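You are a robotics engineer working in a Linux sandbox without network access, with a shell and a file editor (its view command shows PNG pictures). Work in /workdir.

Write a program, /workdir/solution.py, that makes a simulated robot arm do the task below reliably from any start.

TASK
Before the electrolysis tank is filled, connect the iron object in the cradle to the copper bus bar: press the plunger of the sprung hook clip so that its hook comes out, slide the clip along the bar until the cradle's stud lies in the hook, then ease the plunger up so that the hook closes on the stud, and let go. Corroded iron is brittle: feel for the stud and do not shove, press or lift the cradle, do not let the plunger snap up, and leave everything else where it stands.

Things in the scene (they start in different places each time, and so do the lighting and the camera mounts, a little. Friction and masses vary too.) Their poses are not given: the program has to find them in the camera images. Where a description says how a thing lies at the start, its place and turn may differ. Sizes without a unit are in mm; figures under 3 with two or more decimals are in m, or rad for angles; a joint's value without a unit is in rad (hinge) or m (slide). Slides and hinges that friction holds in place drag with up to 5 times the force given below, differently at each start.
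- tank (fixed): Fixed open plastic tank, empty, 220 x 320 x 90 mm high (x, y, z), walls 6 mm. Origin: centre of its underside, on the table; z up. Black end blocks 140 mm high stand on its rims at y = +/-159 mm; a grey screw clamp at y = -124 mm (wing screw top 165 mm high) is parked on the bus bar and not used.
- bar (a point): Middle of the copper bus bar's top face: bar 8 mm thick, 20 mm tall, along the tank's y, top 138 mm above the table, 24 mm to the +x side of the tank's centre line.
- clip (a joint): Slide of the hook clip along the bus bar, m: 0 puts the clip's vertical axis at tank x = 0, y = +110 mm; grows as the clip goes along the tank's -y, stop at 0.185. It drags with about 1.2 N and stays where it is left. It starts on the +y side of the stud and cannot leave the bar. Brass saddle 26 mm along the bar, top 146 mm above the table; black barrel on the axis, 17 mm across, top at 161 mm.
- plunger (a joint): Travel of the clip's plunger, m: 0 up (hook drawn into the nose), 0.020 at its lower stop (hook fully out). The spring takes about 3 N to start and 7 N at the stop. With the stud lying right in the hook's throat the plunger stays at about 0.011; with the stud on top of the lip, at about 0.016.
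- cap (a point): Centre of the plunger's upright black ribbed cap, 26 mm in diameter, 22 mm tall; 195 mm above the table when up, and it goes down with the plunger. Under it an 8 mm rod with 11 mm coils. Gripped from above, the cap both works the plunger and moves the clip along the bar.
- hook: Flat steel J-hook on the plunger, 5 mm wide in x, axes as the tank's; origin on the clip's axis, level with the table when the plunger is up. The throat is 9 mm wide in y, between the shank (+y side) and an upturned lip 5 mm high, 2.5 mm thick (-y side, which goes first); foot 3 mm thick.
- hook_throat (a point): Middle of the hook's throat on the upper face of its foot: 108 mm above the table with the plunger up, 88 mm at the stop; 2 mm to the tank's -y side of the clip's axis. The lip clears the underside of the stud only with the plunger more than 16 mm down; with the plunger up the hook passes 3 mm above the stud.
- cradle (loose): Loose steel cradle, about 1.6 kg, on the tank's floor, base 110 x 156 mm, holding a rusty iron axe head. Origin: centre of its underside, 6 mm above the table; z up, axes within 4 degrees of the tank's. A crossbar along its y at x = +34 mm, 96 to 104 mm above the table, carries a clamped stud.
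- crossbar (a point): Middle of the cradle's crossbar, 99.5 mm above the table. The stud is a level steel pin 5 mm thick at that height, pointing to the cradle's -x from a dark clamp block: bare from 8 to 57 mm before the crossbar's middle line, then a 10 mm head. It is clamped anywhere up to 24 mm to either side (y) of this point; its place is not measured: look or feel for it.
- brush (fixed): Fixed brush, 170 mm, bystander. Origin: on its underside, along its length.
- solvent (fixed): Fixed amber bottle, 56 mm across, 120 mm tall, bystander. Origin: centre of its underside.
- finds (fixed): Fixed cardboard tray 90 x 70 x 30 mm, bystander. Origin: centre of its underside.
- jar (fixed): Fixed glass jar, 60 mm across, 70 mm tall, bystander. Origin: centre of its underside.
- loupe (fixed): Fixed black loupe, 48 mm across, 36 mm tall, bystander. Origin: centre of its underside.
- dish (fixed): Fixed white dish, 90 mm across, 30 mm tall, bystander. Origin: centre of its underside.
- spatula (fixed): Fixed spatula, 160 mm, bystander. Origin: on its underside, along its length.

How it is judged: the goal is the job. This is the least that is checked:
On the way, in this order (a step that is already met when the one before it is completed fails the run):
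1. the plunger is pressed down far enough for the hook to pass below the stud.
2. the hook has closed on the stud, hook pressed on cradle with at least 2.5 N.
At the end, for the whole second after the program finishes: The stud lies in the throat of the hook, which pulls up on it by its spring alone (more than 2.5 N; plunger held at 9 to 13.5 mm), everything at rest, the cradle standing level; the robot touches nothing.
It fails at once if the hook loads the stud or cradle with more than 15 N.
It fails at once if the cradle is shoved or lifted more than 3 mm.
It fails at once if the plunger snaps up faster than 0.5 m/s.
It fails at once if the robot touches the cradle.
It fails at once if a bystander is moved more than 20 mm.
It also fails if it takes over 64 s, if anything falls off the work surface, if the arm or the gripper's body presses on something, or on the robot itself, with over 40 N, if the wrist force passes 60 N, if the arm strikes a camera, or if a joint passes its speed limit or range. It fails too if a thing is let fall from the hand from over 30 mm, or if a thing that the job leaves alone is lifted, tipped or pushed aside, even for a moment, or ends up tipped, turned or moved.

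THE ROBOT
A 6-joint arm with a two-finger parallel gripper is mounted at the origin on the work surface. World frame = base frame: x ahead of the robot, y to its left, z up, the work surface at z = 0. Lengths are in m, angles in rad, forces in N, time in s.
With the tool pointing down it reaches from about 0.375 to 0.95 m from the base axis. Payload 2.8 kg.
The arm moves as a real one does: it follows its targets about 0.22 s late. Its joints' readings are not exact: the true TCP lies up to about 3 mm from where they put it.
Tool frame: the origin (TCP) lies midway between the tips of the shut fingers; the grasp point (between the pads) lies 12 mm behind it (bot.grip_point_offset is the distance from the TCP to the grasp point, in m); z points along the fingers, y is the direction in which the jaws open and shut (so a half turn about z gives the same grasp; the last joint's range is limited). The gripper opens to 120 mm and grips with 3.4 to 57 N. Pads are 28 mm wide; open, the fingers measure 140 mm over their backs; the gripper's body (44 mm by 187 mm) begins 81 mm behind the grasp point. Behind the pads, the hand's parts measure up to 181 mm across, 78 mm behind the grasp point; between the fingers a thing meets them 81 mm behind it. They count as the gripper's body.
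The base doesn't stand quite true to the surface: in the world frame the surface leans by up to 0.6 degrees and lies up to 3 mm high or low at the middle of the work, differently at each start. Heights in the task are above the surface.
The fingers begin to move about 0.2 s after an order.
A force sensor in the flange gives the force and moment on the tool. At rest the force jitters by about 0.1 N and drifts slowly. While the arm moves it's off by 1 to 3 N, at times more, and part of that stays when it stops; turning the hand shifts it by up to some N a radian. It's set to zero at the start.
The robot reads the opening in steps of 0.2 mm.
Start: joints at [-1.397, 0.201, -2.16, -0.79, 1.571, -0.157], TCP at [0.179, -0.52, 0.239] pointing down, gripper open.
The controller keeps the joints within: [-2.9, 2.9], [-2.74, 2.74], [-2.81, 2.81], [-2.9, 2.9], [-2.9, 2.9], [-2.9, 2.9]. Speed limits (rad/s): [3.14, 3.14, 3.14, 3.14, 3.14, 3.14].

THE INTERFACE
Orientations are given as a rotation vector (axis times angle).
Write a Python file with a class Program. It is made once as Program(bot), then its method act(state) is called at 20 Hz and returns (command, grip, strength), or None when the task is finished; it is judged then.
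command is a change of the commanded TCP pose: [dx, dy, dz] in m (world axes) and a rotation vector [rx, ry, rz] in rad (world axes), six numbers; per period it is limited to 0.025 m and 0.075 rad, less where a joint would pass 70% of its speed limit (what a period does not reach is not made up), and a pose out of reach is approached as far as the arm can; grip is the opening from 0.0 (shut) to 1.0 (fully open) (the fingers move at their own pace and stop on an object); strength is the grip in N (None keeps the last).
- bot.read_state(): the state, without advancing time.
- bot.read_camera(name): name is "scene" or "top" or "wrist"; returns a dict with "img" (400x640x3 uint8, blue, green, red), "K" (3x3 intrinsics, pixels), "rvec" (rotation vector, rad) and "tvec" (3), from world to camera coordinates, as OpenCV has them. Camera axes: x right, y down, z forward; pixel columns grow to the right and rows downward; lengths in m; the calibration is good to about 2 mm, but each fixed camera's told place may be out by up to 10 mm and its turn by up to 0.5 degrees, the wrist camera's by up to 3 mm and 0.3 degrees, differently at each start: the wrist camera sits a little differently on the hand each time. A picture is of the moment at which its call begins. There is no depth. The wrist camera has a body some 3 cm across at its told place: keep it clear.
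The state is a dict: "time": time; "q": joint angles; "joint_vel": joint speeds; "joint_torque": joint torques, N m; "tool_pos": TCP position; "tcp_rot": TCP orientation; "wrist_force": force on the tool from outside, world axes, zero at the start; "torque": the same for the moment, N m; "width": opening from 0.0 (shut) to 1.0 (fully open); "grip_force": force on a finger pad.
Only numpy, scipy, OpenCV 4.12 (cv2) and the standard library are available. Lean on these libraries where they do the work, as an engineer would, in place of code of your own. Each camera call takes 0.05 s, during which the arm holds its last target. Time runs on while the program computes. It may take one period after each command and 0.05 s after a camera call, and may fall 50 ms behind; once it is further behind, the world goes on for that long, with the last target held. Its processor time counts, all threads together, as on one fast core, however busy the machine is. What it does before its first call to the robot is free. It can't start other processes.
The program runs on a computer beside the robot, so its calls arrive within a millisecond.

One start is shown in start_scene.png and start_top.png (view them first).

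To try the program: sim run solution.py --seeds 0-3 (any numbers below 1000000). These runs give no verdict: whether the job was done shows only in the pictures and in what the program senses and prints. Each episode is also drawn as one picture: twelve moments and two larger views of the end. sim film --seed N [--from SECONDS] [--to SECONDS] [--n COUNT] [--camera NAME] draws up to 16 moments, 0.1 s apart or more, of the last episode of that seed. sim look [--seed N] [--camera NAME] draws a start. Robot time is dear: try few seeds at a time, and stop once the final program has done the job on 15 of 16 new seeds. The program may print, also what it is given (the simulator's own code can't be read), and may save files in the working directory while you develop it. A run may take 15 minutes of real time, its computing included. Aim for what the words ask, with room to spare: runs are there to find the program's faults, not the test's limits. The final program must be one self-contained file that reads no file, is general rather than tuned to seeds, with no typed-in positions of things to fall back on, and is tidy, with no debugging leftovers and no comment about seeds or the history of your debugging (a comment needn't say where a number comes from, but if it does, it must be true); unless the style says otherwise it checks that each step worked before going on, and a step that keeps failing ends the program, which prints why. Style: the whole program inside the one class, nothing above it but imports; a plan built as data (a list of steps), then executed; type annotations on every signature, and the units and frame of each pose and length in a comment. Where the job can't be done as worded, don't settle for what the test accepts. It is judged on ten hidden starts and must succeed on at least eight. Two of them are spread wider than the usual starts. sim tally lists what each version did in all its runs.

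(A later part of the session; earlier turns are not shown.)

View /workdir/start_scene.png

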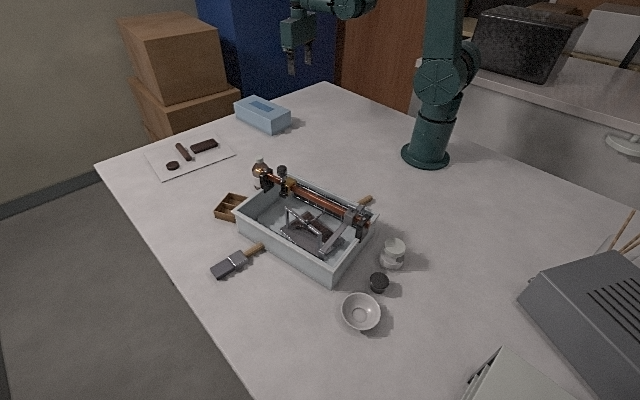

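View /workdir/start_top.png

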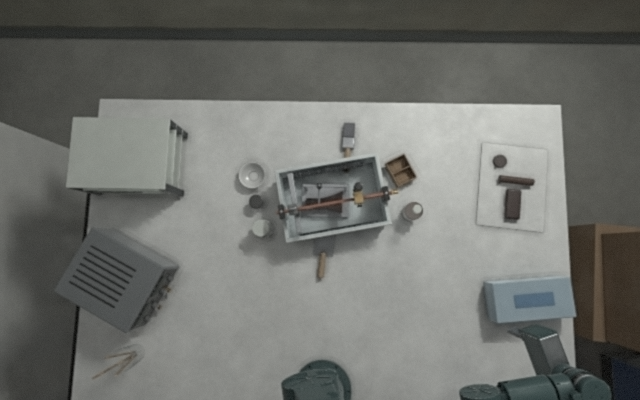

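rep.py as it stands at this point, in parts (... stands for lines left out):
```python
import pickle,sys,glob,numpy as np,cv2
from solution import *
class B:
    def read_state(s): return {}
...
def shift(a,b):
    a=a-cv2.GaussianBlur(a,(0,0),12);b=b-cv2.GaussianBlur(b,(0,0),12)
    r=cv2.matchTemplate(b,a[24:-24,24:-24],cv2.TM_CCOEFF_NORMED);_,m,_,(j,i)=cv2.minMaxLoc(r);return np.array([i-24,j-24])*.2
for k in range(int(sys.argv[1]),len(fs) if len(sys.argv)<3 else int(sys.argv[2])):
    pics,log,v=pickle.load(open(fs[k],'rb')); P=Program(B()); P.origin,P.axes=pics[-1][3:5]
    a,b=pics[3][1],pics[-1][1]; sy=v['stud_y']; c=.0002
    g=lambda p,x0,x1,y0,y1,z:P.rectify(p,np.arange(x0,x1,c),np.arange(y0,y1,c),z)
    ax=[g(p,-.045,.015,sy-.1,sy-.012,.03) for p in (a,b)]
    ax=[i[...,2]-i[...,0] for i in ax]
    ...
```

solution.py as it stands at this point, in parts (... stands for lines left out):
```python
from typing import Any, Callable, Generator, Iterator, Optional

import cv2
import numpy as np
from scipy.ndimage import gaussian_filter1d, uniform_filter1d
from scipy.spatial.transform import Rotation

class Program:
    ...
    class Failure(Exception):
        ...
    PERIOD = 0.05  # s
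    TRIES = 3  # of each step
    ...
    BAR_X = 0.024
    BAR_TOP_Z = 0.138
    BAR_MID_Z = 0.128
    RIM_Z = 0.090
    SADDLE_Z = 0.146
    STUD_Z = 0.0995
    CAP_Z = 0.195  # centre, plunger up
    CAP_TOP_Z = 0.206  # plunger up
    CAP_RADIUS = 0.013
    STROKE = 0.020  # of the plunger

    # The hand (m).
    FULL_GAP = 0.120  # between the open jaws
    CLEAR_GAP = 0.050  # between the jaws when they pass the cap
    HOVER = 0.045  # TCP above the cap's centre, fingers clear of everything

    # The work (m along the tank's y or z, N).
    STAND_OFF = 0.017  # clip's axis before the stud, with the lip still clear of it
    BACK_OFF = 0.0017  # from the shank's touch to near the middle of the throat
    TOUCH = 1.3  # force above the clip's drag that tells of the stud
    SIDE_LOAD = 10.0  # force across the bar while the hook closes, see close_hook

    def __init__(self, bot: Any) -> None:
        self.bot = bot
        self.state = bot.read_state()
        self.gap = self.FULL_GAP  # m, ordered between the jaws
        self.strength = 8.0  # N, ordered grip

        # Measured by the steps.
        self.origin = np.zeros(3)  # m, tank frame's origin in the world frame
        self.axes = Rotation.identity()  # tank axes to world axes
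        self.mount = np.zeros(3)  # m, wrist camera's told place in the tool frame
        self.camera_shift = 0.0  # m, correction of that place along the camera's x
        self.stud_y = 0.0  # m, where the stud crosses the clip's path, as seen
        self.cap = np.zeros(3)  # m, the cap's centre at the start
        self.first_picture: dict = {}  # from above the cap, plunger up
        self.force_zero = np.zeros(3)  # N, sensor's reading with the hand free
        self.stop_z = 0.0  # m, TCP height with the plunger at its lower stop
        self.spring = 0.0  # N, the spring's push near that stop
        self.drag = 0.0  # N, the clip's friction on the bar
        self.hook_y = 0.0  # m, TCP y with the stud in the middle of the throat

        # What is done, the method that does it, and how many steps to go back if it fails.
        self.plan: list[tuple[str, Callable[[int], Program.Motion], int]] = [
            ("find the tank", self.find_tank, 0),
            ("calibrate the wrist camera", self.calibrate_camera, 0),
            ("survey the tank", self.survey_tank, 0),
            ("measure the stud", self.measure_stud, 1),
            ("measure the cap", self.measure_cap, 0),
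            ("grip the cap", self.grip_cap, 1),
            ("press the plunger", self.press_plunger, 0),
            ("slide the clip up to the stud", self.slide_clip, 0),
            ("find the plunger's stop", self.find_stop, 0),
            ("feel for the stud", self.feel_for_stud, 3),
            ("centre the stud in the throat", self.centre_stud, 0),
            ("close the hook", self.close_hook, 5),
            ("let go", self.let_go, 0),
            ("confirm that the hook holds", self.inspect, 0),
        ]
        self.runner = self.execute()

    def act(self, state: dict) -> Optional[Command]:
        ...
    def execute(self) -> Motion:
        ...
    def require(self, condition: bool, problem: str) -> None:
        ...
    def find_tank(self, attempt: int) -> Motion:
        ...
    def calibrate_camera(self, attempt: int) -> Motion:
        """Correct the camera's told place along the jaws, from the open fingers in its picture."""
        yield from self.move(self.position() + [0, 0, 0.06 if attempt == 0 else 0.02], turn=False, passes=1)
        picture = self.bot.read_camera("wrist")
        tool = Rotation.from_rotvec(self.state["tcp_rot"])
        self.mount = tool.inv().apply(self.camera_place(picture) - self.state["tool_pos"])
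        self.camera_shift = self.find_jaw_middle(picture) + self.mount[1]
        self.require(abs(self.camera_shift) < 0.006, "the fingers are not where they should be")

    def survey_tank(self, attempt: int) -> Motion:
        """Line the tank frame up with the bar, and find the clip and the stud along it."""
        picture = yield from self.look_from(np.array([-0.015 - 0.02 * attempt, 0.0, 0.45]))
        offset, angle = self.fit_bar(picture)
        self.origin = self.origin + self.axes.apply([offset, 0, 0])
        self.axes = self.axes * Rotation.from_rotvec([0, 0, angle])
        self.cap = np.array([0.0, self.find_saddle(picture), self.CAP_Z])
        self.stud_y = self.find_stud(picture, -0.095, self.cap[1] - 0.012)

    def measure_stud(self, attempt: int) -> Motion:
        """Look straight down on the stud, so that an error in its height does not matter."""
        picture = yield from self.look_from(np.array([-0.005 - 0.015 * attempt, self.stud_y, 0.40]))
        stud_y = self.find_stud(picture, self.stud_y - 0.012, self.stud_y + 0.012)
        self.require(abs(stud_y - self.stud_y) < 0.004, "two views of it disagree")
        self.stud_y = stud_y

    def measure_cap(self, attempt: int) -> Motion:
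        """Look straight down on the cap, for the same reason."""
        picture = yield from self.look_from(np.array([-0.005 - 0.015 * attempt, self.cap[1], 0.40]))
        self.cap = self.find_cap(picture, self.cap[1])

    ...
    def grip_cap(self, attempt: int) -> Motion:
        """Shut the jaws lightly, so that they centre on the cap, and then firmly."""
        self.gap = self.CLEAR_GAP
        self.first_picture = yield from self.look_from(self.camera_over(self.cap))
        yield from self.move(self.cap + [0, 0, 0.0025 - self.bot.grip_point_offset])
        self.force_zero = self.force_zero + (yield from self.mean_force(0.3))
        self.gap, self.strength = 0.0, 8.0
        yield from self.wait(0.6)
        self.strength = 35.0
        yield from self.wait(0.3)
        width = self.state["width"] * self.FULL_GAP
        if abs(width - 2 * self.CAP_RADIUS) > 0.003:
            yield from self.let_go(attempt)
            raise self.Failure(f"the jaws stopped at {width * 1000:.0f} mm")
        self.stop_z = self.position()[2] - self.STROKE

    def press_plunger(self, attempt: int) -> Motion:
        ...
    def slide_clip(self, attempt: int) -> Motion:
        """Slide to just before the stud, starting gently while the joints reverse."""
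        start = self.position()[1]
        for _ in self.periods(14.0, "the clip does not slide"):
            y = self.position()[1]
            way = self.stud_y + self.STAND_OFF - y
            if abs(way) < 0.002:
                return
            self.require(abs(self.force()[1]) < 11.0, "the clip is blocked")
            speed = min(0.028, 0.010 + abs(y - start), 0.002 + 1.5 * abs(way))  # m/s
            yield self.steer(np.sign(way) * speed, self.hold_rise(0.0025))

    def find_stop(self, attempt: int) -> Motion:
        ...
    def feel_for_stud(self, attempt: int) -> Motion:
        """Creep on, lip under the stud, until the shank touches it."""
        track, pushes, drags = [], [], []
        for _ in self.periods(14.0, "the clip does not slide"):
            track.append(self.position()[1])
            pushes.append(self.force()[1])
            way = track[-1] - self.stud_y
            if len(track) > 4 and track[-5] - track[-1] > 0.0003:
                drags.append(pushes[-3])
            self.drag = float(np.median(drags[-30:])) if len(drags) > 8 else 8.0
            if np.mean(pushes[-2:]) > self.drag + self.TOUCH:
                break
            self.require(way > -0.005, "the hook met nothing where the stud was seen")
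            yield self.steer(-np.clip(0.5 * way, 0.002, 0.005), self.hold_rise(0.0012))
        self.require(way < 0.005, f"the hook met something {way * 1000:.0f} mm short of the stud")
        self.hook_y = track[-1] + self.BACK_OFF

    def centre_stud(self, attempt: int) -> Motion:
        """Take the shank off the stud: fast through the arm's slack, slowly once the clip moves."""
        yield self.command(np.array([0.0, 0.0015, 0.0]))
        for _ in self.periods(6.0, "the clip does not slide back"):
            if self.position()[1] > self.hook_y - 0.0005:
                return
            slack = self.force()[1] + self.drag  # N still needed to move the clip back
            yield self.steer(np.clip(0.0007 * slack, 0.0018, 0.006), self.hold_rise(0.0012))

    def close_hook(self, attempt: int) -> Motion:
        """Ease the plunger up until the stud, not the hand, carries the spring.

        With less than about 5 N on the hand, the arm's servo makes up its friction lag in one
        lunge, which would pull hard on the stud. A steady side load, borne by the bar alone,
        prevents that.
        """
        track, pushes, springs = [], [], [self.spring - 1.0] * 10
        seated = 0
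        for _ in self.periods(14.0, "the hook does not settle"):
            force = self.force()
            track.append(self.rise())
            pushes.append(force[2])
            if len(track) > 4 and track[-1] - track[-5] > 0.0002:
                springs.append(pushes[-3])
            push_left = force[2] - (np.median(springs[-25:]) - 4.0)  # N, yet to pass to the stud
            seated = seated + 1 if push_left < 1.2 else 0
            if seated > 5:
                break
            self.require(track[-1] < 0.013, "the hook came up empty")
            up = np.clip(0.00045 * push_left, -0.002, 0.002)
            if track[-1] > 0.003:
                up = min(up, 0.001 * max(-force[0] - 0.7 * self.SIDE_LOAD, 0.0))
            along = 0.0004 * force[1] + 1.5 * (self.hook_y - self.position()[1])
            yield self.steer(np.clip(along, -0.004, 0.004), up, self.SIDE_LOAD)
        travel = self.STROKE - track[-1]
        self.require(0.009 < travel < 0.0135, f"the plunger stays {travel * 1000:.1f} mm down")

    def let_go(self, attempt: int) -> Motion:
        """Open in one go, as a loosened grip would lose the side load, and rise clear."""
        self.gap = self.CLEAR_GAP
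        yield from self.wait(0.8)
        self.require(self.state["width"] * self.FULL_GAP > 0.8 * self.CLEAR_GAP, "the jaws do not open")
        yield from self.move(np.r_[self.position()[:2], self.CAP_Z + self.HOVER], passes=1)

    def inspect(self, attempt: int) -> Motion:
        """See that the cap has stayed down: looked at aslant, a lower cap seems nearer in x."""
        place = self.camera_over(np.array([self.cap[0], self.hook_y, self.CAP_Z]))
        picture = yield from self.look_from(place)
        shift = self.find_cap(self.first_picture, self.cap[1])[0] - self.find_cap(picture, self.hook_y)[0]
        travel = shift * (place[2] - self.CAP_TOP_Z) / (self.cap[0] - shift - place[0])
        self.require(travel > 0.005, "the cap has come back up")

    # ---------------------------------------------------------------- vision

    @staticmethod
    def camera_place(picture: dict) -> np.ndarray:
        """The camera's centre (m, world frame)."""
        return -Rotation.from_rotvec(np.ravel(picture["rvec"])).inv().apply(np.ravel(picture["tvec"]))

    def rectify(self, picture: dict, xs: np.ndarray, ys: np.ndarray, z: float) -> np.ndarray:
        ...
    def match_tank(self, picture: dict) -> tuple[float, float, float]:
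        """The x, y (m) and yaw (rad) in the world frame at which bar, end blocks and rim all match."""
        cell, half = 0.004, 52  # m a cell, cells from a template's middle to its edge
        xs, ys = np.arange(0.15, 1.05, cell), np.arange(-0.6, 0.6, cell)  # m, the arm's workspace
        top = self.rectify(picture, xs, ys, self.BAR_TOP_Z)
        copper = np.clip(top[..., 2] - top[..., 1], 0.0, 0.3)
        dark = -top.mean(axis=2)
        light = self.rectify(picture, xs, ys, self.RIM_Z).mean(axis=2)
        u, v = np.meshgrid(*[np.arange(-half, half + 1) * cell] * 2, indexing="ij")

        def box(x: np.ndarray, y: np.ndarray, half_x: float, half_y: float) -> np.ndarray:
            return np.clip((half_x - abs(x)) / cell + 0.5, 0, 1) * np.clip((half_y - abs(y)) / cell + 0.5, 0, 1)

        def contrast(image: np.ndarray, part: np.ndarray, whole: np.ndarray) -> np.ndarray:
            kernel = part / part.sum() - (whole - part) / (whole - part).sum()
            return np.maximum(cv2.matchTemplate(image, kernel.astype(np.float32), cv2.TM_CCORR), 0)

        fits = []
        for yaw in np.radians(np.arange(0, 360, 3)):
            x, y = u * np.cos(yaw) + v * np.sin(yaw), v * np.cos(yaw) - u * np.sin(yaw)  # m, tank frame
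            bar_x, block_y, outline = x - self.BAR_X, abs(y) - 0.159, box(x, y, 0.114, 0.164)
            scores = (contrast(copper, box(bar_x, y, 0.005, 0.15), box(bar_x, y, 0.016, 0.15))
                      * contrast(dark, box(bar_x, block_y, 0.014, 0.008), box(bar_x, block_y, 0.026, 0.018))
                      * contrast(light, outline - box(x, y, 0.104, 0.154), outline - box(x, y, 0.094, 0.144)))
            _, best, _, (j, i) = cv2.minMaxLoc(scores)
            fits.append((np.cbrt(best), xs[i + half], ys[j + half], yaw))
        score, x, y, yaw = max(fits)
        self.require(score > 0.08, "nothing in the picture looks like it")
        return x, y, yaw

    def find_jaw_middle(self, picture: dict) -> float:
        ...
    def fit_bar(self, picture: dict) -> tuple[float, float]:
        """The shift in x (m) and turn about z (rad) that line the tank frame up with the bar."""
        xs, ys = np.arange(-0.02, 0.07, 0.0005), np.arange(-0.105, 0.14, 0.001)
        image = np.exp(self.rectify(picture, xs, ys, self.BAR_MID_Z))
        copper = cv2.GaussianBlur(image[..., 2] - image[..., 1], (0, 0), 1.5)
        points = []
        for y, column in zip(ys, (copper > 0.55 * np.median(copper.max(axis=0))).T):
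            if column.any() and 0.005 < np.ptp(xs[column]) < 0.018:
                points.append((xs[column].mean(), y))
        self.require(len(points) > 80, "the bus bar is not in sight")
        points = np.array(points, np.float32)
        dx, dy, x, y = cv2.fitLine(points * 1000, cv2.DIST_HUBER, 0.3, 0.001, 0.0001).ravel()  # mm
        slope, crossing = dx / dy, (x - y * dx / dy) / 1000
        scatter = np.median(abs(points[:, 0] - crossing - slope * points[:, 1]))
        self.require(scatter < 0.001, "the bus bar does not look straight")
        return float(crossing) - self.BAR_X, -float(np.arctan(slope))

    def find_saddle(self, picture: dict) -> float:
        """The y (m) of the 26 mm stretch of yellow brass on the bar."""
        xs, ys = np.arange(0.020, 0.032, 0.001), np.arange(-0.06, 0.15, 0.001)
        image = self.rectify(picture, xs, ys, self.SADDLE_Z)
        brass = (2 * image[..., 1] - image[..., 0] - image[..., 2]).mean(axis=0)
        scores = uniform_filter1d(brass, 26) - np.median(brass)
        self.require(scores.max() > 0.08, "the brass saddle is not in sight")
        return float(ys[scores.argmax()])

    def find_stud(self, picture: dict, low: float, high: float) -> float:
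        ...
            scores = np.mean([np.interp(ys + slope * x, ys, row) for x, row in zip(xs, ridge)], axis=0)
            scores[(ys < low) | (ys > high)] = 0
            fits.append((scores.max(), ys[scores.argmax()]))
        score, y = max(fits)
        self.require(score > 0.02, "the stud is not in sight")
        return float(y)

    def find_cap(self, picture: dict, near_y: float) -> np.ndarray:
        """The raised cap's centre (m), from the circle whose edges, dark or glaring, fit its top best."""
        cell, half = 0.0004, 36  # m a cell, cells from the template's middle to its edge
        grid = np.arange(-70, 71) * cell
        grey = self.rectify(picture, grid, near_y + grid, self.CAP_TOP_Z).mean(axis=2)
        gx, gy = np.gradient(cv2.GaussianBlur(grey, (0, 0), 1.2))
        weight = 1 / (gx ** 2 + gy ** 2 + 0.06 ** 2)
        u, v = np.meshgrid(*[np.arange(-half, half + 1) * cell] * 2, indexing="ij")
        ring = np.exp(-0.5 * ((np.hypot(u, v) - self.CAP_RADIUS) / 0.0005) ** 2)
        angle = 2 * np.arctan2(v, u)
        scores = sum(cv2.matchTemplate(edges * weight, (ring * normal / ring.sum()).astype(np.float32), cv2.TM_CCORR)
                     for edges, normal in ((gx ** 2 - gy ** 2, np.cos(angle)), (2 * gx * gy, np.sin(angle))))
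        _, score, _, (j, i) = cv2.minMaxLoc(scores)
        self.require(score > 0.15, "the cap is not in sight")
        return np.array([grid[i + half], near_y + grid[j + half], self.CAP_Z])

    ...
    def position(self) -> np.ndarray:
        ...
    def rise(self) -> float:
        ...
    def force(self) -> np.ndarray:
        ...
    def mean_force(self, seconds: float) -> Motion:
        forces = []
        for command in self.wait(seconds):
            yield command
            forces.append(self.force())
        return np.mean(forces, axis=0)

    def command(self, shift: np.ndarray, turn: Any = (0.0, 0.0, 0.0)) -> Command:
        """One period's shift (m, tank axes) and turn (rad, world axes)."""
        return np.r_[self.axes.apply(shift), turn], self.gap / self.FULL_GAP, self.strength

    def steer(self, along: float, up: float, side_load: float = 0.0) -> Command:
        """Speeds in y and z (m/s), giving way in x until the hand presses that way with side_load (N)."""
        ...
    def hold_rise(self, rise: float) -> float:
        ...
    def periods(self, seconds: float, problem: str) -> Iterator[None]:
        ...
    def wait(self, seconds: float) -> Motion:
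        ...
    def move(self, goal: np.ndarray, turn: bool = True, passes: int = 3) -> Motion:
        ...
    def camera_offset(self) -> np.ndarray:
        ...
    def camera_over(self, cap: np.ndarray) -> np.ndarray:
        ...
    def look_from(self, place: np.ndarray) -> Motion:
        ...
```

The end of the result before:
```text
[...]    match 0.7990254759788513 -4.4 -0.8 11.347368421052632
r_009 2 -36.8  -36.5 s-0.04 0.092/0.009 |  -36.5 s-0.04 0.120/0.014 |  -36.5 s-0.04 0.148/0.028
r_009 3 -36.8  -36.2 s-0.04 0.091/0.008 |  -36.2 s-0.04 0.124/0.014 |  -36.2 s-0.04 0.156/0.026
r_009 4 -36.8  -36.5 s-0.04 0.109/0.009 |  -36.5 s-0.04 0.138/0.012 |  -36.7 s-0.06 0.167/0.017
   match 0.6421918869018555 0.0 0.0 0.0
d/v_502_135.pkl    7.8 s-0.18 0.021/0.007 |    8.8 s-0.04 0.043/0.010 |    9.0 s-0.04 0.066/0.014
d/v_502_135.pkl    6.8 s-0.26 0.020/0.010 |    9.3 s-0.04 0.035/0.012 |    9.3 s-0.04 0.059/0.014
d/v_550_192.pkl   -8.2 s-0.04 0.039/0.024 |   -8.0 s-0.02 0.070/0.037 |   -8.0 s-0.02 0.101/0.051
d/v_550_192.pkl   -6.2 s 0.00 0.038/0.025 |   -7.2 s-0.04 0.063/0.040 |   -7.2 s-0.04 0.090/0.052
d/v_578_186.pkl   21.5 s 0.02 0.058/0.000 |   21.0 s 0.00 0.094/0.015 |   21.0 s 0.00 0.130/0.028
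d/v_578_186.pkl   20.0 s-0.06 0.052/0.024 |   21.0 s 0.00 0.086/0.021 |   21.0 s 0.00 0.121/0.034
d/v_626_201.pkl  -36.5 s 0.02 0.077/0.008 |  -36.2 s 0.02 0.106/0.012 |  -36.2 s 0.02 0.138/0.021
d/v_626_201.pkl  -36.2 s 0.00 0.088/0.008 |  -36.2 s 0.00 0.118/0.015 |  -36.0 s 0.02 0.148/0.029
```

```bash
cd /workdir; python3 - <<'E'
s=open('solution.py').read()
a=s.index('    def inspect('); b=s.index('    # ---------------------------------------------------------------- vision')
s=s[:a]+'''    def inspect(self, attempt: int) -> Motion:
        """See that the cap has stayed down: from aslant, it then hides less of the saddle."""
        picture = yield from self.look_from(self.camera_over(np.array([self.cap[0], self.hook_y, self.CAP_Z])))
        uncovered = self.bare_saddle(picture, self.hook_y) - self.bare_saddle(self.first_picture, self.cap[1])
        self.require(uncovered > 0.0025, "the cap is not seen to have stayed down")

'''+s[b:]
a=s.index('    def find_saddle('); b=s.index('    def find_cap(')
s=s[:a]+'''    def yellowness(self, picture: dict, xs: np.ndarray, ys: np.ndarray) -> np.ndarray:
        """High on brass, near or below zero on copper and grey, on a grid (m) level with the saddle's top."""
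        image = self.rectify(picture, xs, ys, self.SADDLE_Z)
        return 2 * image[..., 1] - image[..., 0] - image[..., 2]

    def find_saddle(self, picture: dict) -> float:
        """The y (m) of the 26 mm stretch of brass on the bar."""
        xs, ys = np.arange(0.020, 0.032, 0.001), np.arange(-0.06, 0.15, 0.001)
        brass = self.yellowness(picture, xs, ys).mean(axis=0)
        scores = uniform_filter1d(brass, 26) - np.median(brass)
        self.require(scores.max() > 0.08, "the brass saddle is not in sight")
        return float(ys[scores.argmax()])

    def bare_saddle(self, picture: dict, clip_y: float) -> float:
        """The length in x (m) of brass that shows beyond the cap of a clip at clip_y (m)."""
        cell = 0.0004  # m
        brass = self.yellowness(picture, np.arange(0.02, 0.055, cell), clip_y + np.arange(-0.004, 0.004, cell))
        return float((brass > 0.12).sum(axis=0).mean()) * cell

    def find_stud(self, picture: dict, low: float, high: float) -> float:
        """The y (m), between low and high, at which the stud crosses x = 0.

        It shows as a line with two sharp edges 5 mm apart, greyer than the rust on both sides.
        """
        cell = 0.00025  # m, along y
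        width = round(0.005 / cell)
        xs, ys = np.arange(-0.024, 0.017, 0.001), np.arange(low - 0.015, high + 0.015, cell)
        image = gaussian_filter1d(self.rectify(picture, xs, ys, self.STUD_Z), 2, axis=1)
        grey = uniform_filter1d(np.minimum(image[..., 0] - image[..., 2], 0), width - 3, axis=1)
        edge = uniform_filter1d(np.minimum(abs(np.gradient(image.mean(axis=2), axis=1)), 0.04), 5, axis=1)
        line = (grey - np.maximum(np.roll(grey, width, axis=1), np.roll(grey, -width, axis=1))
                + 1.5 * np.minimum(np.roll(edge, width // 2, axis=1), np.roll(edge, -width // 2, axis=1)))
        fits = []
        for slope in np.linspace(-0.3, 0.3, 31):
            scores = np.mean([np.interp(ys + slope * x, ys, row) for x, row in zip(xs, line)], axis=0)
            scores[(ys < low) | (ys > high)] = 0
            fits.append((scores.max(), ys[scores.argmax()]))
        score, y = max(fits)
        self.require(score > 0.04, "the stud is not in sight")
        return float(y)

'''+s[b:]
s=s.replace("[-0.015 - 0.02 * attempt, 0.0, 0.45]","[self.view_x(), 0.0, 0.45]").replace("[-0.005 - 0.015 * attempt, self.stud_y, 0.40]","[self.view_x(), self.stud_y, 0.40]").replace("[-0.005 - 0.015 * attempt, self.cap[1], 0.40]","[self.view_x(), self.cap[1], 0.40]")
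s=s.replace("self.view_x()","self.VIEW_X[attempt]")
s=s.replace("    # The work (m along","    VIEW_X = (-0.015, -0.055, -0.035)  # camera's x on each try: glare and background change\n\n    # The work (m along").replace("everything\n\n    VIEW_X","everything\n    VIEW_X")
s=s.replace("    # The hand (m).","    # The hand (m, tank frame).")
# the cap is only ever fitted at its starting place
s=s.replace("self.cap = self.find_cap(picture, self.cap[1])","self.cap = self.find_cap(picture, self.cap[1])")
s=s.replace("grid = np.arange(-70, 71) * cell","grid = np.arange(-64, 65) * cell")
open('solution.py','w').write(s)
m=open('mk.sh').read().replace("('score','travel','way')","('score','travel','way','uncovered')").replace("np.array([-0.005,s.stud_y,0.40])","np.array([-0.015,s.stud_y,0.40])")
open('mk.sh','w').write(m)
E
cat > t4.py <<'E'
import pickle,sys,glob,numpy as np,cv2
from solution import *
class B:
    def read_state(s): return {}
for f in sorted(glob.glob('d/r_*'))[3:]:
    pics,log,v=pickle.load(open(f,'rb')); P=Program(B()); P.origin,P.axes=pics[-1][3:5]
    def c(i):
        p=dict(pics[i][1]);p['tvec']=np.ravel(p['tvec'])+[v['camera_shift'],0,0];return p
    print(f,P.bare_saddle(c(5),v['cap'][1]),P.bare_saddle(c(6),v['hook_y']),P.find_stud(c(3),-.09,v['cap'][1]-.012),v['stud_y'])
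E
python3 t4.py; python3 plot.py 5 9
```

View /workdir/m.png

```text
d/r_003_5018.pkl 0.0 2e-05 0.008750000000000105 0.00900000000000013
d/r_004_6245.pkl 0.0 0.0010400000000000001 -0.036499999999999935 -0.03649999999999991
d/r_005_5457.pkl 0.0 4e-05 0.005000000000000102 0.005500000000000126
d/r_006_4536.pkl 0.0 0.00248 0.0017500000000000987 0.002000000000000123
d/r_007_6198.pkl 0.0 0.0027 -0.04199999999999994 -0.04199999999999991
d/r_008_5870.pkl 0.0 0.0034600000000000004 0.022500000000000117 0.02250000000000014
d/r_009_5212.pkl 0.0 0.0049 -0.036249999999999935 -0.03599999999999991
```

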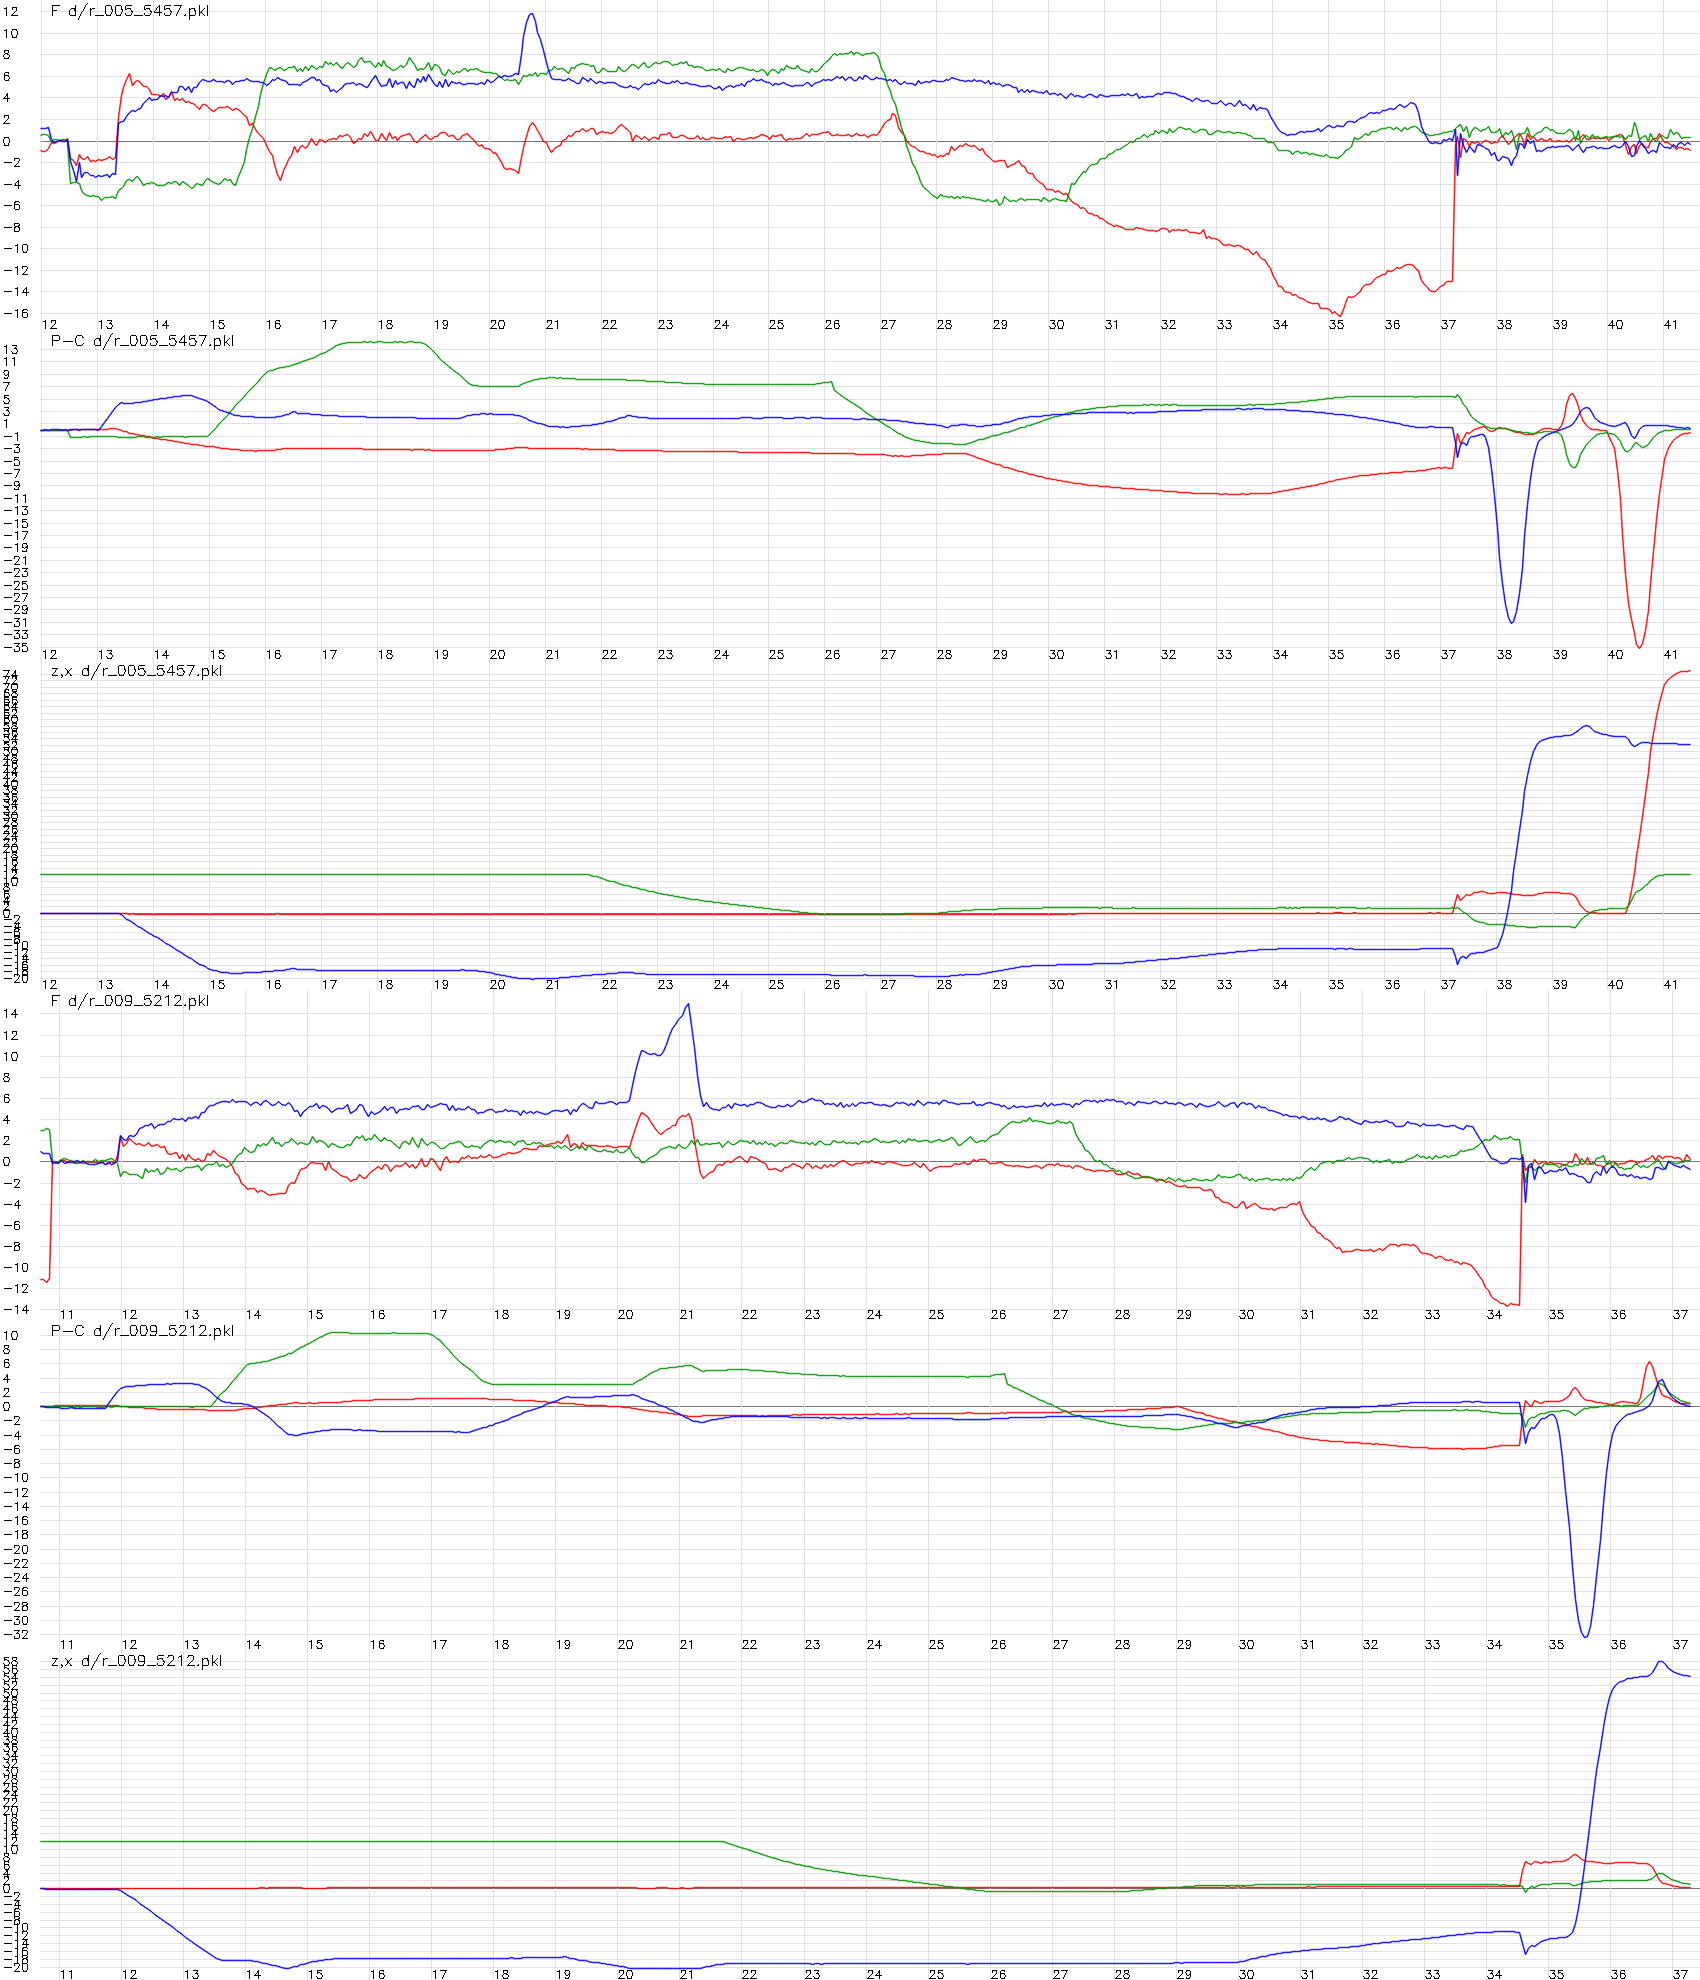

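```bash
cd /workdir; python3 - <<'E'
s=open('solution.py').read()
a=s.index('    def yellowness('); b=s.index('    def find_stud(')
s=s[:a]+'''    def find_saddle(self, picture: dict) -> float:
        """The y (m) of the 26 mm stretch of yellow brass on the bar."""
        xs, ys = np.arange(0.020, 0.032, 0.001), np.arange(-0.06, 0.15, 0.001)
        image = self.rectify(picture, xs, ys, self.SADDLE_Z)
        brass = (2 * image[..., 1] - image[..., 0] - image[..., 2]).mean(axis=0)
        scores = uniform_filter1d(brass, 26) - np.median(brass)
        self.require(scores.max() > 0.08, "the brass saddle is not in sight")
        return float(ys[scores.argmax()])

    def saddle_showing(self, picture: dict, clip_y: float) -> float:
        """How much brass colour there is on the saddle's far end, for a clip at clip_y (m)."""
        xs, ys = np.arange(0.032, 0.043, 0.0005), clip_y + np.arange(-0.004, 0.004, 0.0005)
        image = self.rectify(picture, xs, ys, self.SADDLE_Z)
        return float((image[..., 2] - image[..., 0]).mean())

'''+s[b:]
s=s.replace("self.bare_saddle(","self.saddle_showing(").replace("uncovered > 0.0025","uncovered > 0.1")
s=s.replace('''            if np.mean(pushes[-2:]) > self.drag + self.TOUCH:
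                break
''','''            stalled = len(track) > 3 and track[-4] - track[-1] < 0.0002
            if np.mean(pushes[-2:]) > self.drag + self.TOUCH * (1 if stalled else 2):
                break
''')
s=s.replace("CLEAR_GAP = 0.050","CLEAR_GAP = 0.056").replace('self.periods(14.0, "the hook does not settle")','self.periods(18.0, "the hook does not settle")')
open('solution.py','w').write(s)
E
sed -i 's/bare_saddle/saddle_showing/g' t4.py; python3 t4.py
python3 - <<'E'
# cradle shift measured on the -x side of the cradle's base, clear of bar and cap
s=open('rep.py').read()
s=s.replace("ax=[g(p,-.045,.015,sy-.1,sy-.012,.03) for p in (a,b)]\n    ax=[i[...,2]-i[...,0] for i in ax]","ax=[g(p,-.06,.012,sy-.11,sy-.03,.03) for p in (a,b)]\n    ax=[(i[...,2]-i[...,0])*3+i.mean(2)*.3 for i in ax]")
s=s.replace("a,b=pics[3][1],pics[-1][1];","a,b=pics[3][1],pics[-1][1];")
open('rep.py','w').write(s)
E
python3 rep.py 3 | cut -c1-60
```

```text
d/r_003_5018.pkl 0.05540509149432182 0.3008456528186798 0.008750000000000105 0.00900000000000013
d/r_004_6245.pkl 0.04989218711853027 0.32388389110565186 -0.036499999999999935 -0.03649999999999991
d/r_005_5457.pkl 0.042190659791231155 0.3463735580444336 0.005000000000000102 0.005500000000000126
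d/r_006_4536.pkl 0.057198893278837204 0.34264418482780457 0.0017500000000000987 0.002000000000000123
d/r_007_6198.pkl 0.04621762037277222 0.34347888827323914 -0.04199999999999994 -0.04199999999999991
d/r_008_5870.pkl 0.07920901477336884 0.3463466465473175 0.022500000000000117 0.02250000000000014
d/r_009_5212.pkl 0.08077041804790497 0.3560858964920044 -0.036249999999999935 -0.03599999999999991
3 cradle shift [0. 0.] ref [0. 0.] Fz drop 2.3 min lateral 1
4 cradle shift [0. 0.] ref [0. 0.] Fz drop 3.2 min lateral 8
5 cradle shift [0. 0.] ref [0. 0.] Fz drop 2.1 min lateral 1
6 cradle shift [0. 0.] ref [0. 0.] Fz drop 4.4 min lateral 7
7 cradle shift [0.2 0. ] ref [0. 0.] Fz drop 3.2 min lateral
8 cradle shift [0.2 0. ] ref [0. 0.] Fz drop 3.4 min lateral
9 cradle shift [1.8 0.2] ref [-0.4 -0.2] Fz drop 3.7 min lat
```

```bash
cd /workdir; python3 - <<'E'
s=open('solution.py').read()
def r(a,b):
    global s
    assert s.count(a)==1,a
    s=s.replace(a,b)
r("Iterator, Optional","Iterator, Optional, Sequence")
r("turn: Any = (0.0","turn: Sequence[float] = (0.0")
r("    TOUCH = 1.3 ","    MOST_DRAG = 8.0  # allowed for until the clip's drag has been measured\n    TOUCH = 1.3 ")
r("if len(drags) > 8 else 8.0","if len(drags) > 8 else self.MOST_DRAG")
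r("        track, pushes, drags = [], [], []\n","        track, pushes, drags = [], [], []  # TCP y (m), force in y (N), that force while sliding\n")
r("            way = track[-1] - self.stud_y\n","            way = track[-1] - self.stud_y  # m, left to go\n")
r("self.STAND_OFF - y\n","self.STAND_OFF - y  # m, left to go\n")
r("        track, pushes, springs = [], [], [self.spring - 1.0] * 10\n","        track, pushes = [], []  # rise (m), force in z (N)\n        springs = [self.spring - 1.0] * 10  # N, that force while the plunger rises freely\n")
r("up = np.clip(0.00045 * push_left, -0.002, 0.002)\n","up = np.clip(0.00045 * push_left, -0.002, 0.002)  # m/s\n")
r("(self.hook_y - self.position()[1])\n","(self.hook_y - self.position()[1])  # m/s\n")
r('''        yield self.command(np.array([0.0, 0.0015, 0.0]))
''','''        most = 0.0  # N, on the stud
        yield self.command(np.array([0.0, 0.0015, 0.0]))
''')
r('''self.hook_y - 0.0005:
                return
''','''self.hook_y - 0.0005:
                break
            most = max(most, self.force()[1] - self.drag)
''')
r('''0.0018, 0.006), self.hold_rise(0.0012))
''','''0.0018, 0.006), self.hold_rise(0.0012))
        miss = self.hook_y - self.BACK_OFF - self.stud_y  # m
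        print(f"Felt the stud {miss * 1000:+.1f} mm from where it was seen, with at most {most:.1f} N.")
''')
r('''        travel = self.STROKE - track[-1]
''','''        travel = self.STROKE - track[-1]  # m
''')
r('''mm down")

    def let_go''','''mm down")
        print(f"Closed the hook: plunger {travel * 1000:.1f} mm down, "
              f"at most {np.median(springs[-25:]) - min(pushes):.1f} N passed to the stud.")

    def let_go''')
r("self.state[\"width\"] * self.FULL_GAP\n        if abs","self.state[\"width\"] * self.FULL_GAP  # m\n        if abs")
r("xs, ys = np.arange(-0.02, 0.07, 0.0005), np.arange(-0.105, 0.14, 0.001)","xs, ys = np.arange(-0.02, 0.07, 0.0005), np.arange(-0.105, 0.14, 0.001)  # m, tank frame")
r("np.arange(-0.06, 0.15, 0.001)","np.arange(-0.06, 0.15, 0.001)  # m, tank frame")
r("np.arange(-0.004, 0.004, 0.0005)","np.arange(-0.004, 0.004, 0.0005)  # m, tank frame")
r("high + 0.015, cell)","high + 0.015, cell)  # m, tank frame")
r("np.arange(-64, 65) * cell","np.arange(-64, 65) * cell  # m, tank frame, about (0, near_y)")
r("# m, the arm's workspace","# m, world frame: the arm's reach")
open('solution.py','w').write(s)
E
awk 'length>120' solution.py; sim run solution.py --seeds 1000-1003
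```

```text
seed 1000: ran (39.02 s, 0.52 s of it while the program computed)
  peaks (forces smoothed over 0.04 s; joint_speed as a share of its limit): {'wrist_N': 17.28, 'joint_speed': 0.32}
  printed:
    Felt the stud +0.1 mm from where it was seen, with at most 1.9 N.
    Closed the hook: plunger 10.7 mm down, at most 3.6 N passed to the stud.
    Done: the hook holds the stud.
seed 1001: ran (38.84 s, 0.19 s of it while the program computed)
  peaks (forces smoothed over 0.04 s; joint_speed as a share of its limit): {'wrist_N': 17.04, 'joint_speed': 0.23}
  printed:
    Felt the stud +0.4 mm from where it was seen, with at most 2.0 N.
    Closed the hook: plunger 10.7 mm down, at most 3.7 N passed to the stud.
    Done: the hook holds the stud.
seed 1002: ran (37.85 s, 0.25 s of it while the program computed)
  peaks (forces smoothed over 0.04 s; joint_speed as a share of its limit): {'wrist_N': 14.93, 'joint_speed': 0.3}
  printed:
    Felt the stud -0.2 mm from where it was seen, with at most 1.9 N.
    Closed the hook: plunger 10.7 mm down, at most 4.5 N passed to the stud.
    Done: the hook holds the stud.
seed 1003: ran (36.79 s, 0.24 s of it while the program computed)
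  peaks (forces smoothed over 0.04 s; joint_speed as a share of its limit): {'wrist_N': 17.18, 'joint_speed': 0.24}
  printed:
    Felt the stud +1.0 mm from where it was seen, with at most 1.7 N.
    Closed the hook: plunger 10.7 mm down, at most 3.7 N passed to the stud.
    Done: the hook holds the stud.
seed 1000 drawn, picture: /workdir/pics/film_19_1000.png
seed 1001 drawn, picture: /workdir/pics/film_19_1001.png
seed 1002 drawn, picture: /workdir/pics/film_19_1002.png
seed 1003 drawn, picture: /workdir/pics/film_19_1003.png
4 run
```

```bash
cd /workdir; sim run solution.py --seeds 1004-1009 | grep -v drawn
```

View /workdir/pics/film_19_1002.png

```text
seed 1004: ran (36.16 s, 0.26 s of it while the program computed)
  peaks (forces smoothed over 0.04 s; joint_speed as a share of its limit): {'wrist_N': 15.17, 'joint_speed': 0.27}
  printed:
    Felt the stud +0.6 mm from where it was seen, with at most 1.9 N.
    Closed the hook: plunger 10.6 mm down, at most 3.8 N passed to the stud.
    Done: the hook holds the stud.
seed 1005: ran (40.83 s, 0.33 s of it while the program computed)
  peaks (forces smoothed over 0.04 s; joint_speed as a share of its limit): {'wrist_N': 17.53, 'joint_speed': 0.28}
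  printed:
    Felt the stud +1.1 mm from where it was seen, with at most 1.9 N.
    Closed the hook: plunger 10.6 mm down, at most 4.9 N passed to the stud.
    Done: the hook holds the stud.
seed 1006: ran (38.34 s, 0.34 s of it while the program computed)
  peaks (forces smoothed over 0.04 s; joint_speed as a share of its limit): {'wrist_N': 17.95, 'joint_speed': 0.29}
  printed:
    Felt the stud +0.7 mm from where it was seen, with at most 2.2 N.
    Closed the hook: plunger 10.5 mm down, at most 4.5 N passed to the stud.
    Done: the hook holds the stud.
seed 1007: ran (41.12 s, 0.32 s of it while the program computed)
  peaks (forces smoothed over 0.04 s; joint_speed as a share of its limit): {'wrist_N': 16.82, 'joint_speed': 0.31}
  printed:
    Felt the stud +0.7 mm from where it was seen, with at most 2.1 N.
    Closed the hook: plunger 10.7 mm down, at most 3.3 N passed to the stud.
    Done: the hook holds the stud.
seed 1008: ran (35.73 s, 0.28 s of it while the program computed)
  peaks (forces smoothed over 0.04 s; joint_speed as a share of its limit): {'wrist_N': 11.72, 'joint_speed': 0.27}
  printed:
    Felt the stud +0.5 mm from where it was seen, with at most 1.8 N.
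    Closed the hook: plunger 10.6 mm down, at most 4.2 N passed to the stud.
    Done: the hook holds the stud.
seed 1009: ran (35.73 s, 0.17 s of it while the program computed)
  peaks (forces smoothed over 0.04 s; joint_speed as a share of its limit): {'wrist_N': 13.75, 'joint_speed': 0.29}
  printed:
    Felt the stud +1.2 mm from where it was seen, with at most 1.8 N.
    Closed the hook: plunger 10.6 mm down, at most 4.2 N passed to the stud.
    Done: the hook holds the stud.
6 run
```

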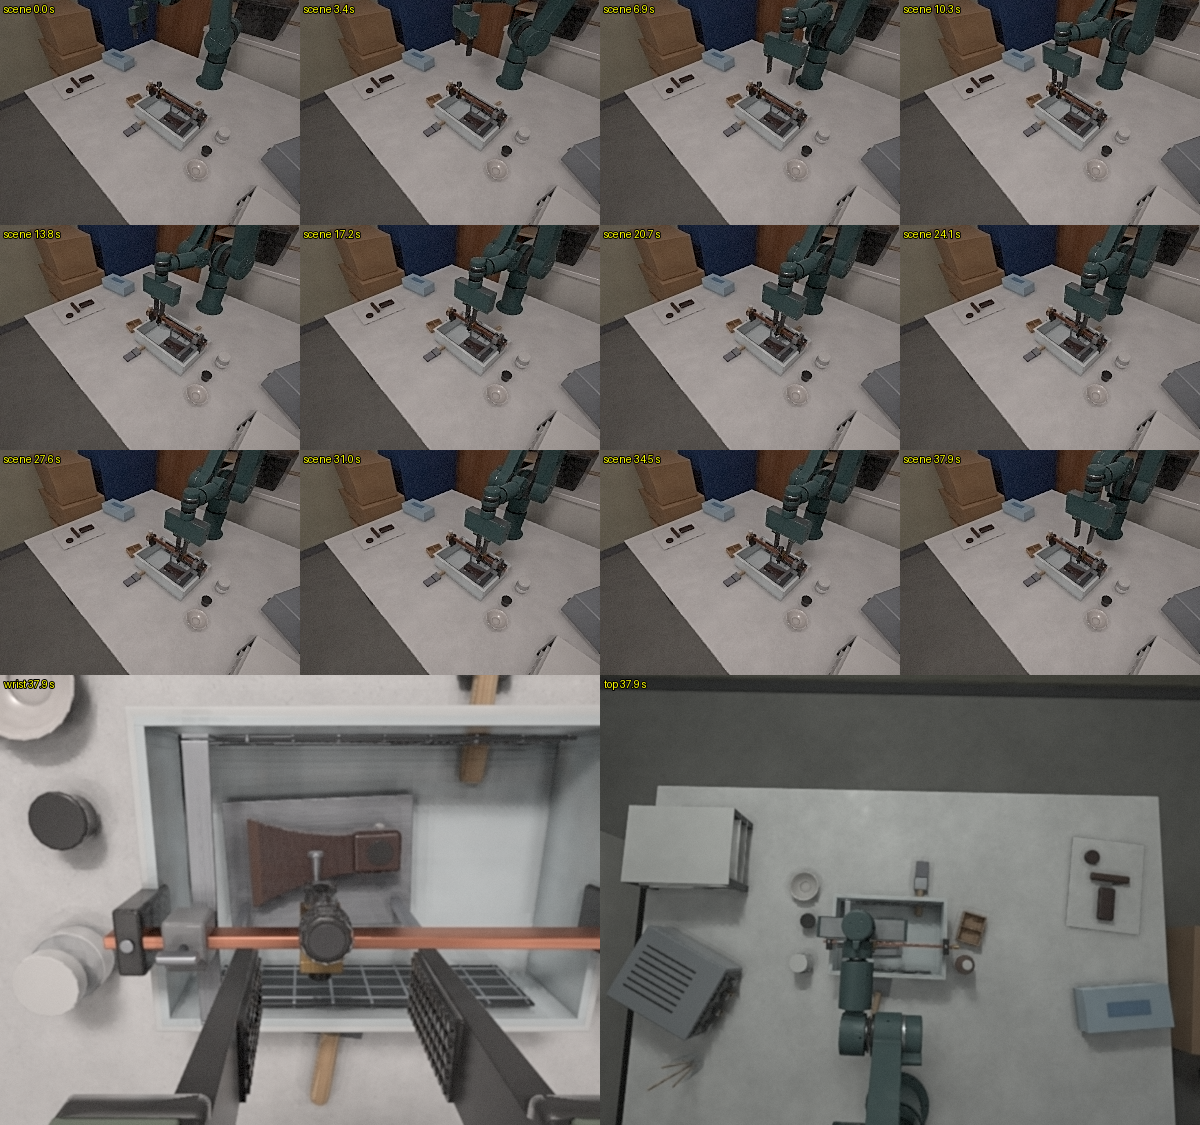

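```bash
cd /workdir; sim run solution.py --seeds 1010-1015 | grep -v drawn; sim tally; python3 -c "
import cv2,numpy as np,glob
T=[cv2.imread(sorted(glob.glob(f'pics/film_*_{s}.png'))[-1])[760:1030,170:470] for s in range(1000,1016)]
cv2.imwrite('m.png',np.vstack([np.hstack(T[i:i+4]) for i in range(0,16,4)]))"
```

View /workdir/m.png

```text
seed 1010: ran (36.91 s, 0.21 s of it while the program computed)
  peaks (forces smoothed over 0.04 s; joint_speed as a share of its limit): {'wrist_N': 16.13, 'joint_speed': 0.25}
  printed:
    Felt the stud -0.1 mm from where it was seen, with at most 1.8 N.
    Closed the hook: plunger 10.8 mm down, at most 3.2 N passed to the stud.
    Done: the hook holds the stud.
seed 1011: ran (46.07 s, 0.37 s of it while the program computed)
  peaks (forces smoothed over 0.04 s; joint_speed as a share of its limit): {'wrist_N': 17.45, 'joint_speed': 0.29}
  printed:
    Felt the stud -0.4 mm from where it was seen, with at most 1.8 N.
    Closed the hook: plunger 10.6 mm down, at most 5.4 N passed to the stud.
    Done: the hook holds the stud.
seed 1012: ran (38.9 s, 0.35 s of it while the program computed)
  peaks (forces smoothed over 0.04 s; joint_speed as a share of its limit): {'wrist_N': 16.66, 'joint_speed': 0.27}
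  printed:
    Felt the stud -0.2 mm from where it was seen, with at most 1.8 N.
    Closed the hook: plunger 10.8 mm down, at most 3.4 N passed to the stud.
    Done: the hook holds the stud.
seed 1013: ran (39.85 s, 0.35 s of it while the program computed)
  peaks (forces smoothed over 0.04 s; joint_speed as a share of its limit): {'wrist_N': 17.12, 'joint_speed': 0.24}
  printed:
    Felt the stud +0.3 mm from where it was seen, with at most 1.8 N.
    Closed the hook: plunger 10.6 mm down, at most 4.0 N passed to the stud.
    Done: the hook holds the stud.
seed 1014: ran (38.48 s, 0.28 s of it while the program computed)
  peaks (forces smoothed over 0.04 s; joint_speed as a share of its limit): {'wrist_N': 16.9, 'joint_speed': 0.28}
  printed:
    Felt the stud -0.2 mm from where it was seen, with at most 2.0 N.
    Closed the hook: plunger 10.9 mm down, at most 3.4 N passed to the stud.
    Done: the hook holds the stud.
seed 1015: ran (39.57 s, 0.52 s of it while the program computed)
  peaks (forces smoothed over 0.04 s; joint_speed as a share of its limit): {'wrist_N': 14.45, 'joint_speed': 0.3}
  printed:
    Felt the stud +0.4 mm from where it was seen, with at most 1.7 N.
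    Closed the hook: plunger 10.7 mm down, at most 3.2 N passed to the stud.
    Done: the hook holds the stud.
6 run
version 1, e0.py: 1 runs, on seeds 0; peak wrist force 1 N, highest fall 0 mm, largest shift of a thing to be left alone 0 mm
version 2, e1.py: 4 runs, on seeds 0,14-15,26; peak wrist force 2 N, highest fall 0 mm, largest shift of a thing to be left alone 0 mm
version 3, dev.py: 1 runs, on seeds 0; peak wrist force 32 N, highest fall 0 mm, largest shift of a thing to be left alone 1 mm
version 4, dev.py: 2 runs, on seeds 0,14; peak wrist force 18 N, highest fall 0 mm, largest shift of a thing to be left alone 0 mm
version 5, dev.py: 7 runs, on seeds 8,12,14-15,18,24,26; peak wrist force 18 N, highest fall 0 mm, largest shift of a thing to be left alone 0 mm
version 6, solution.py as it stands: 16 runs, on seeds 1000-1015; peak wrist force 18 N, highest fall 0 mm, largest shift of a thing to be left alone 0 mm
```

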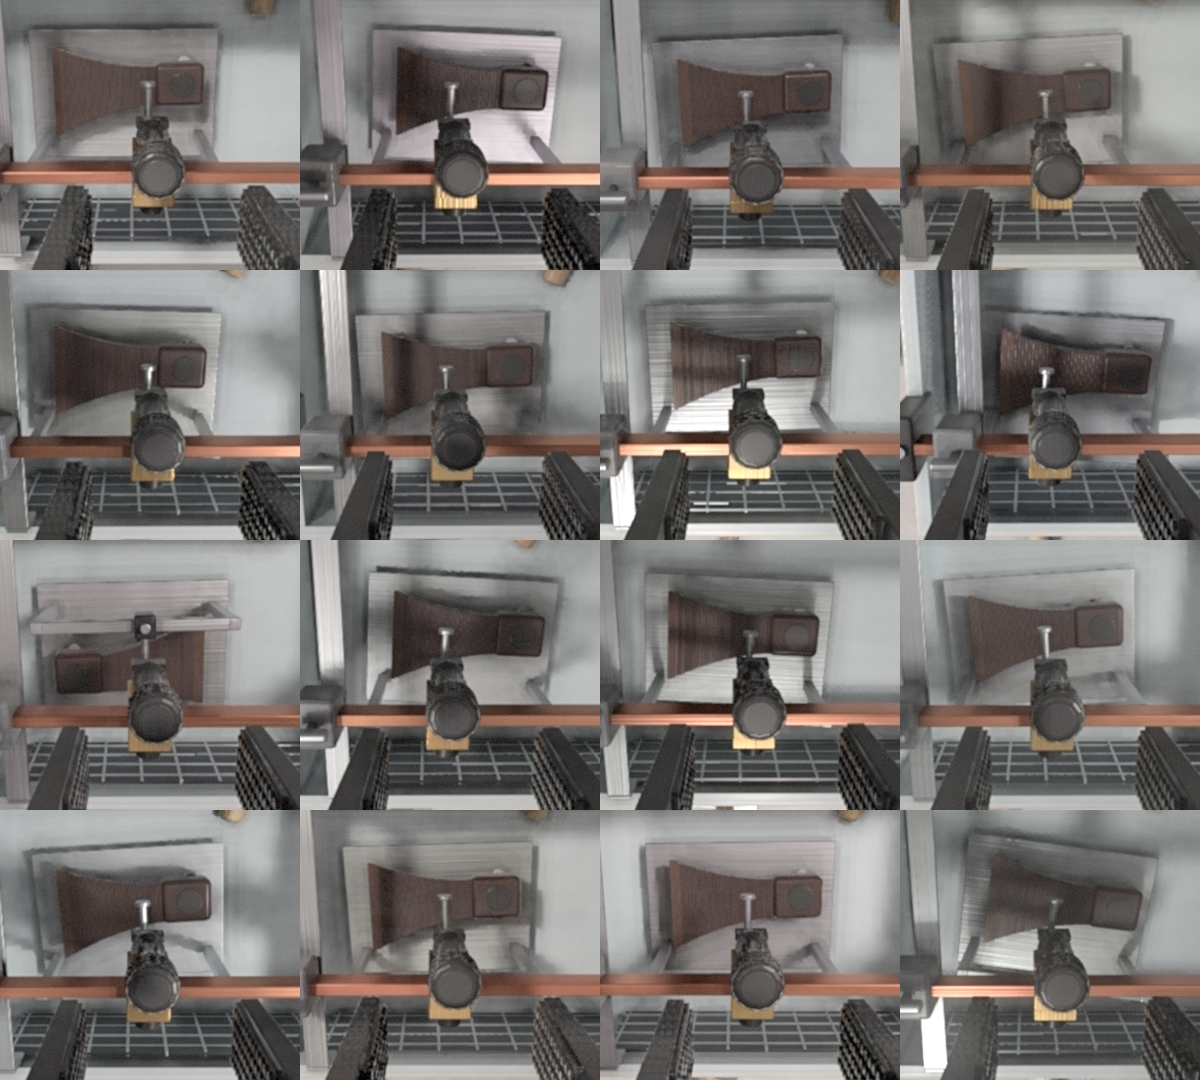

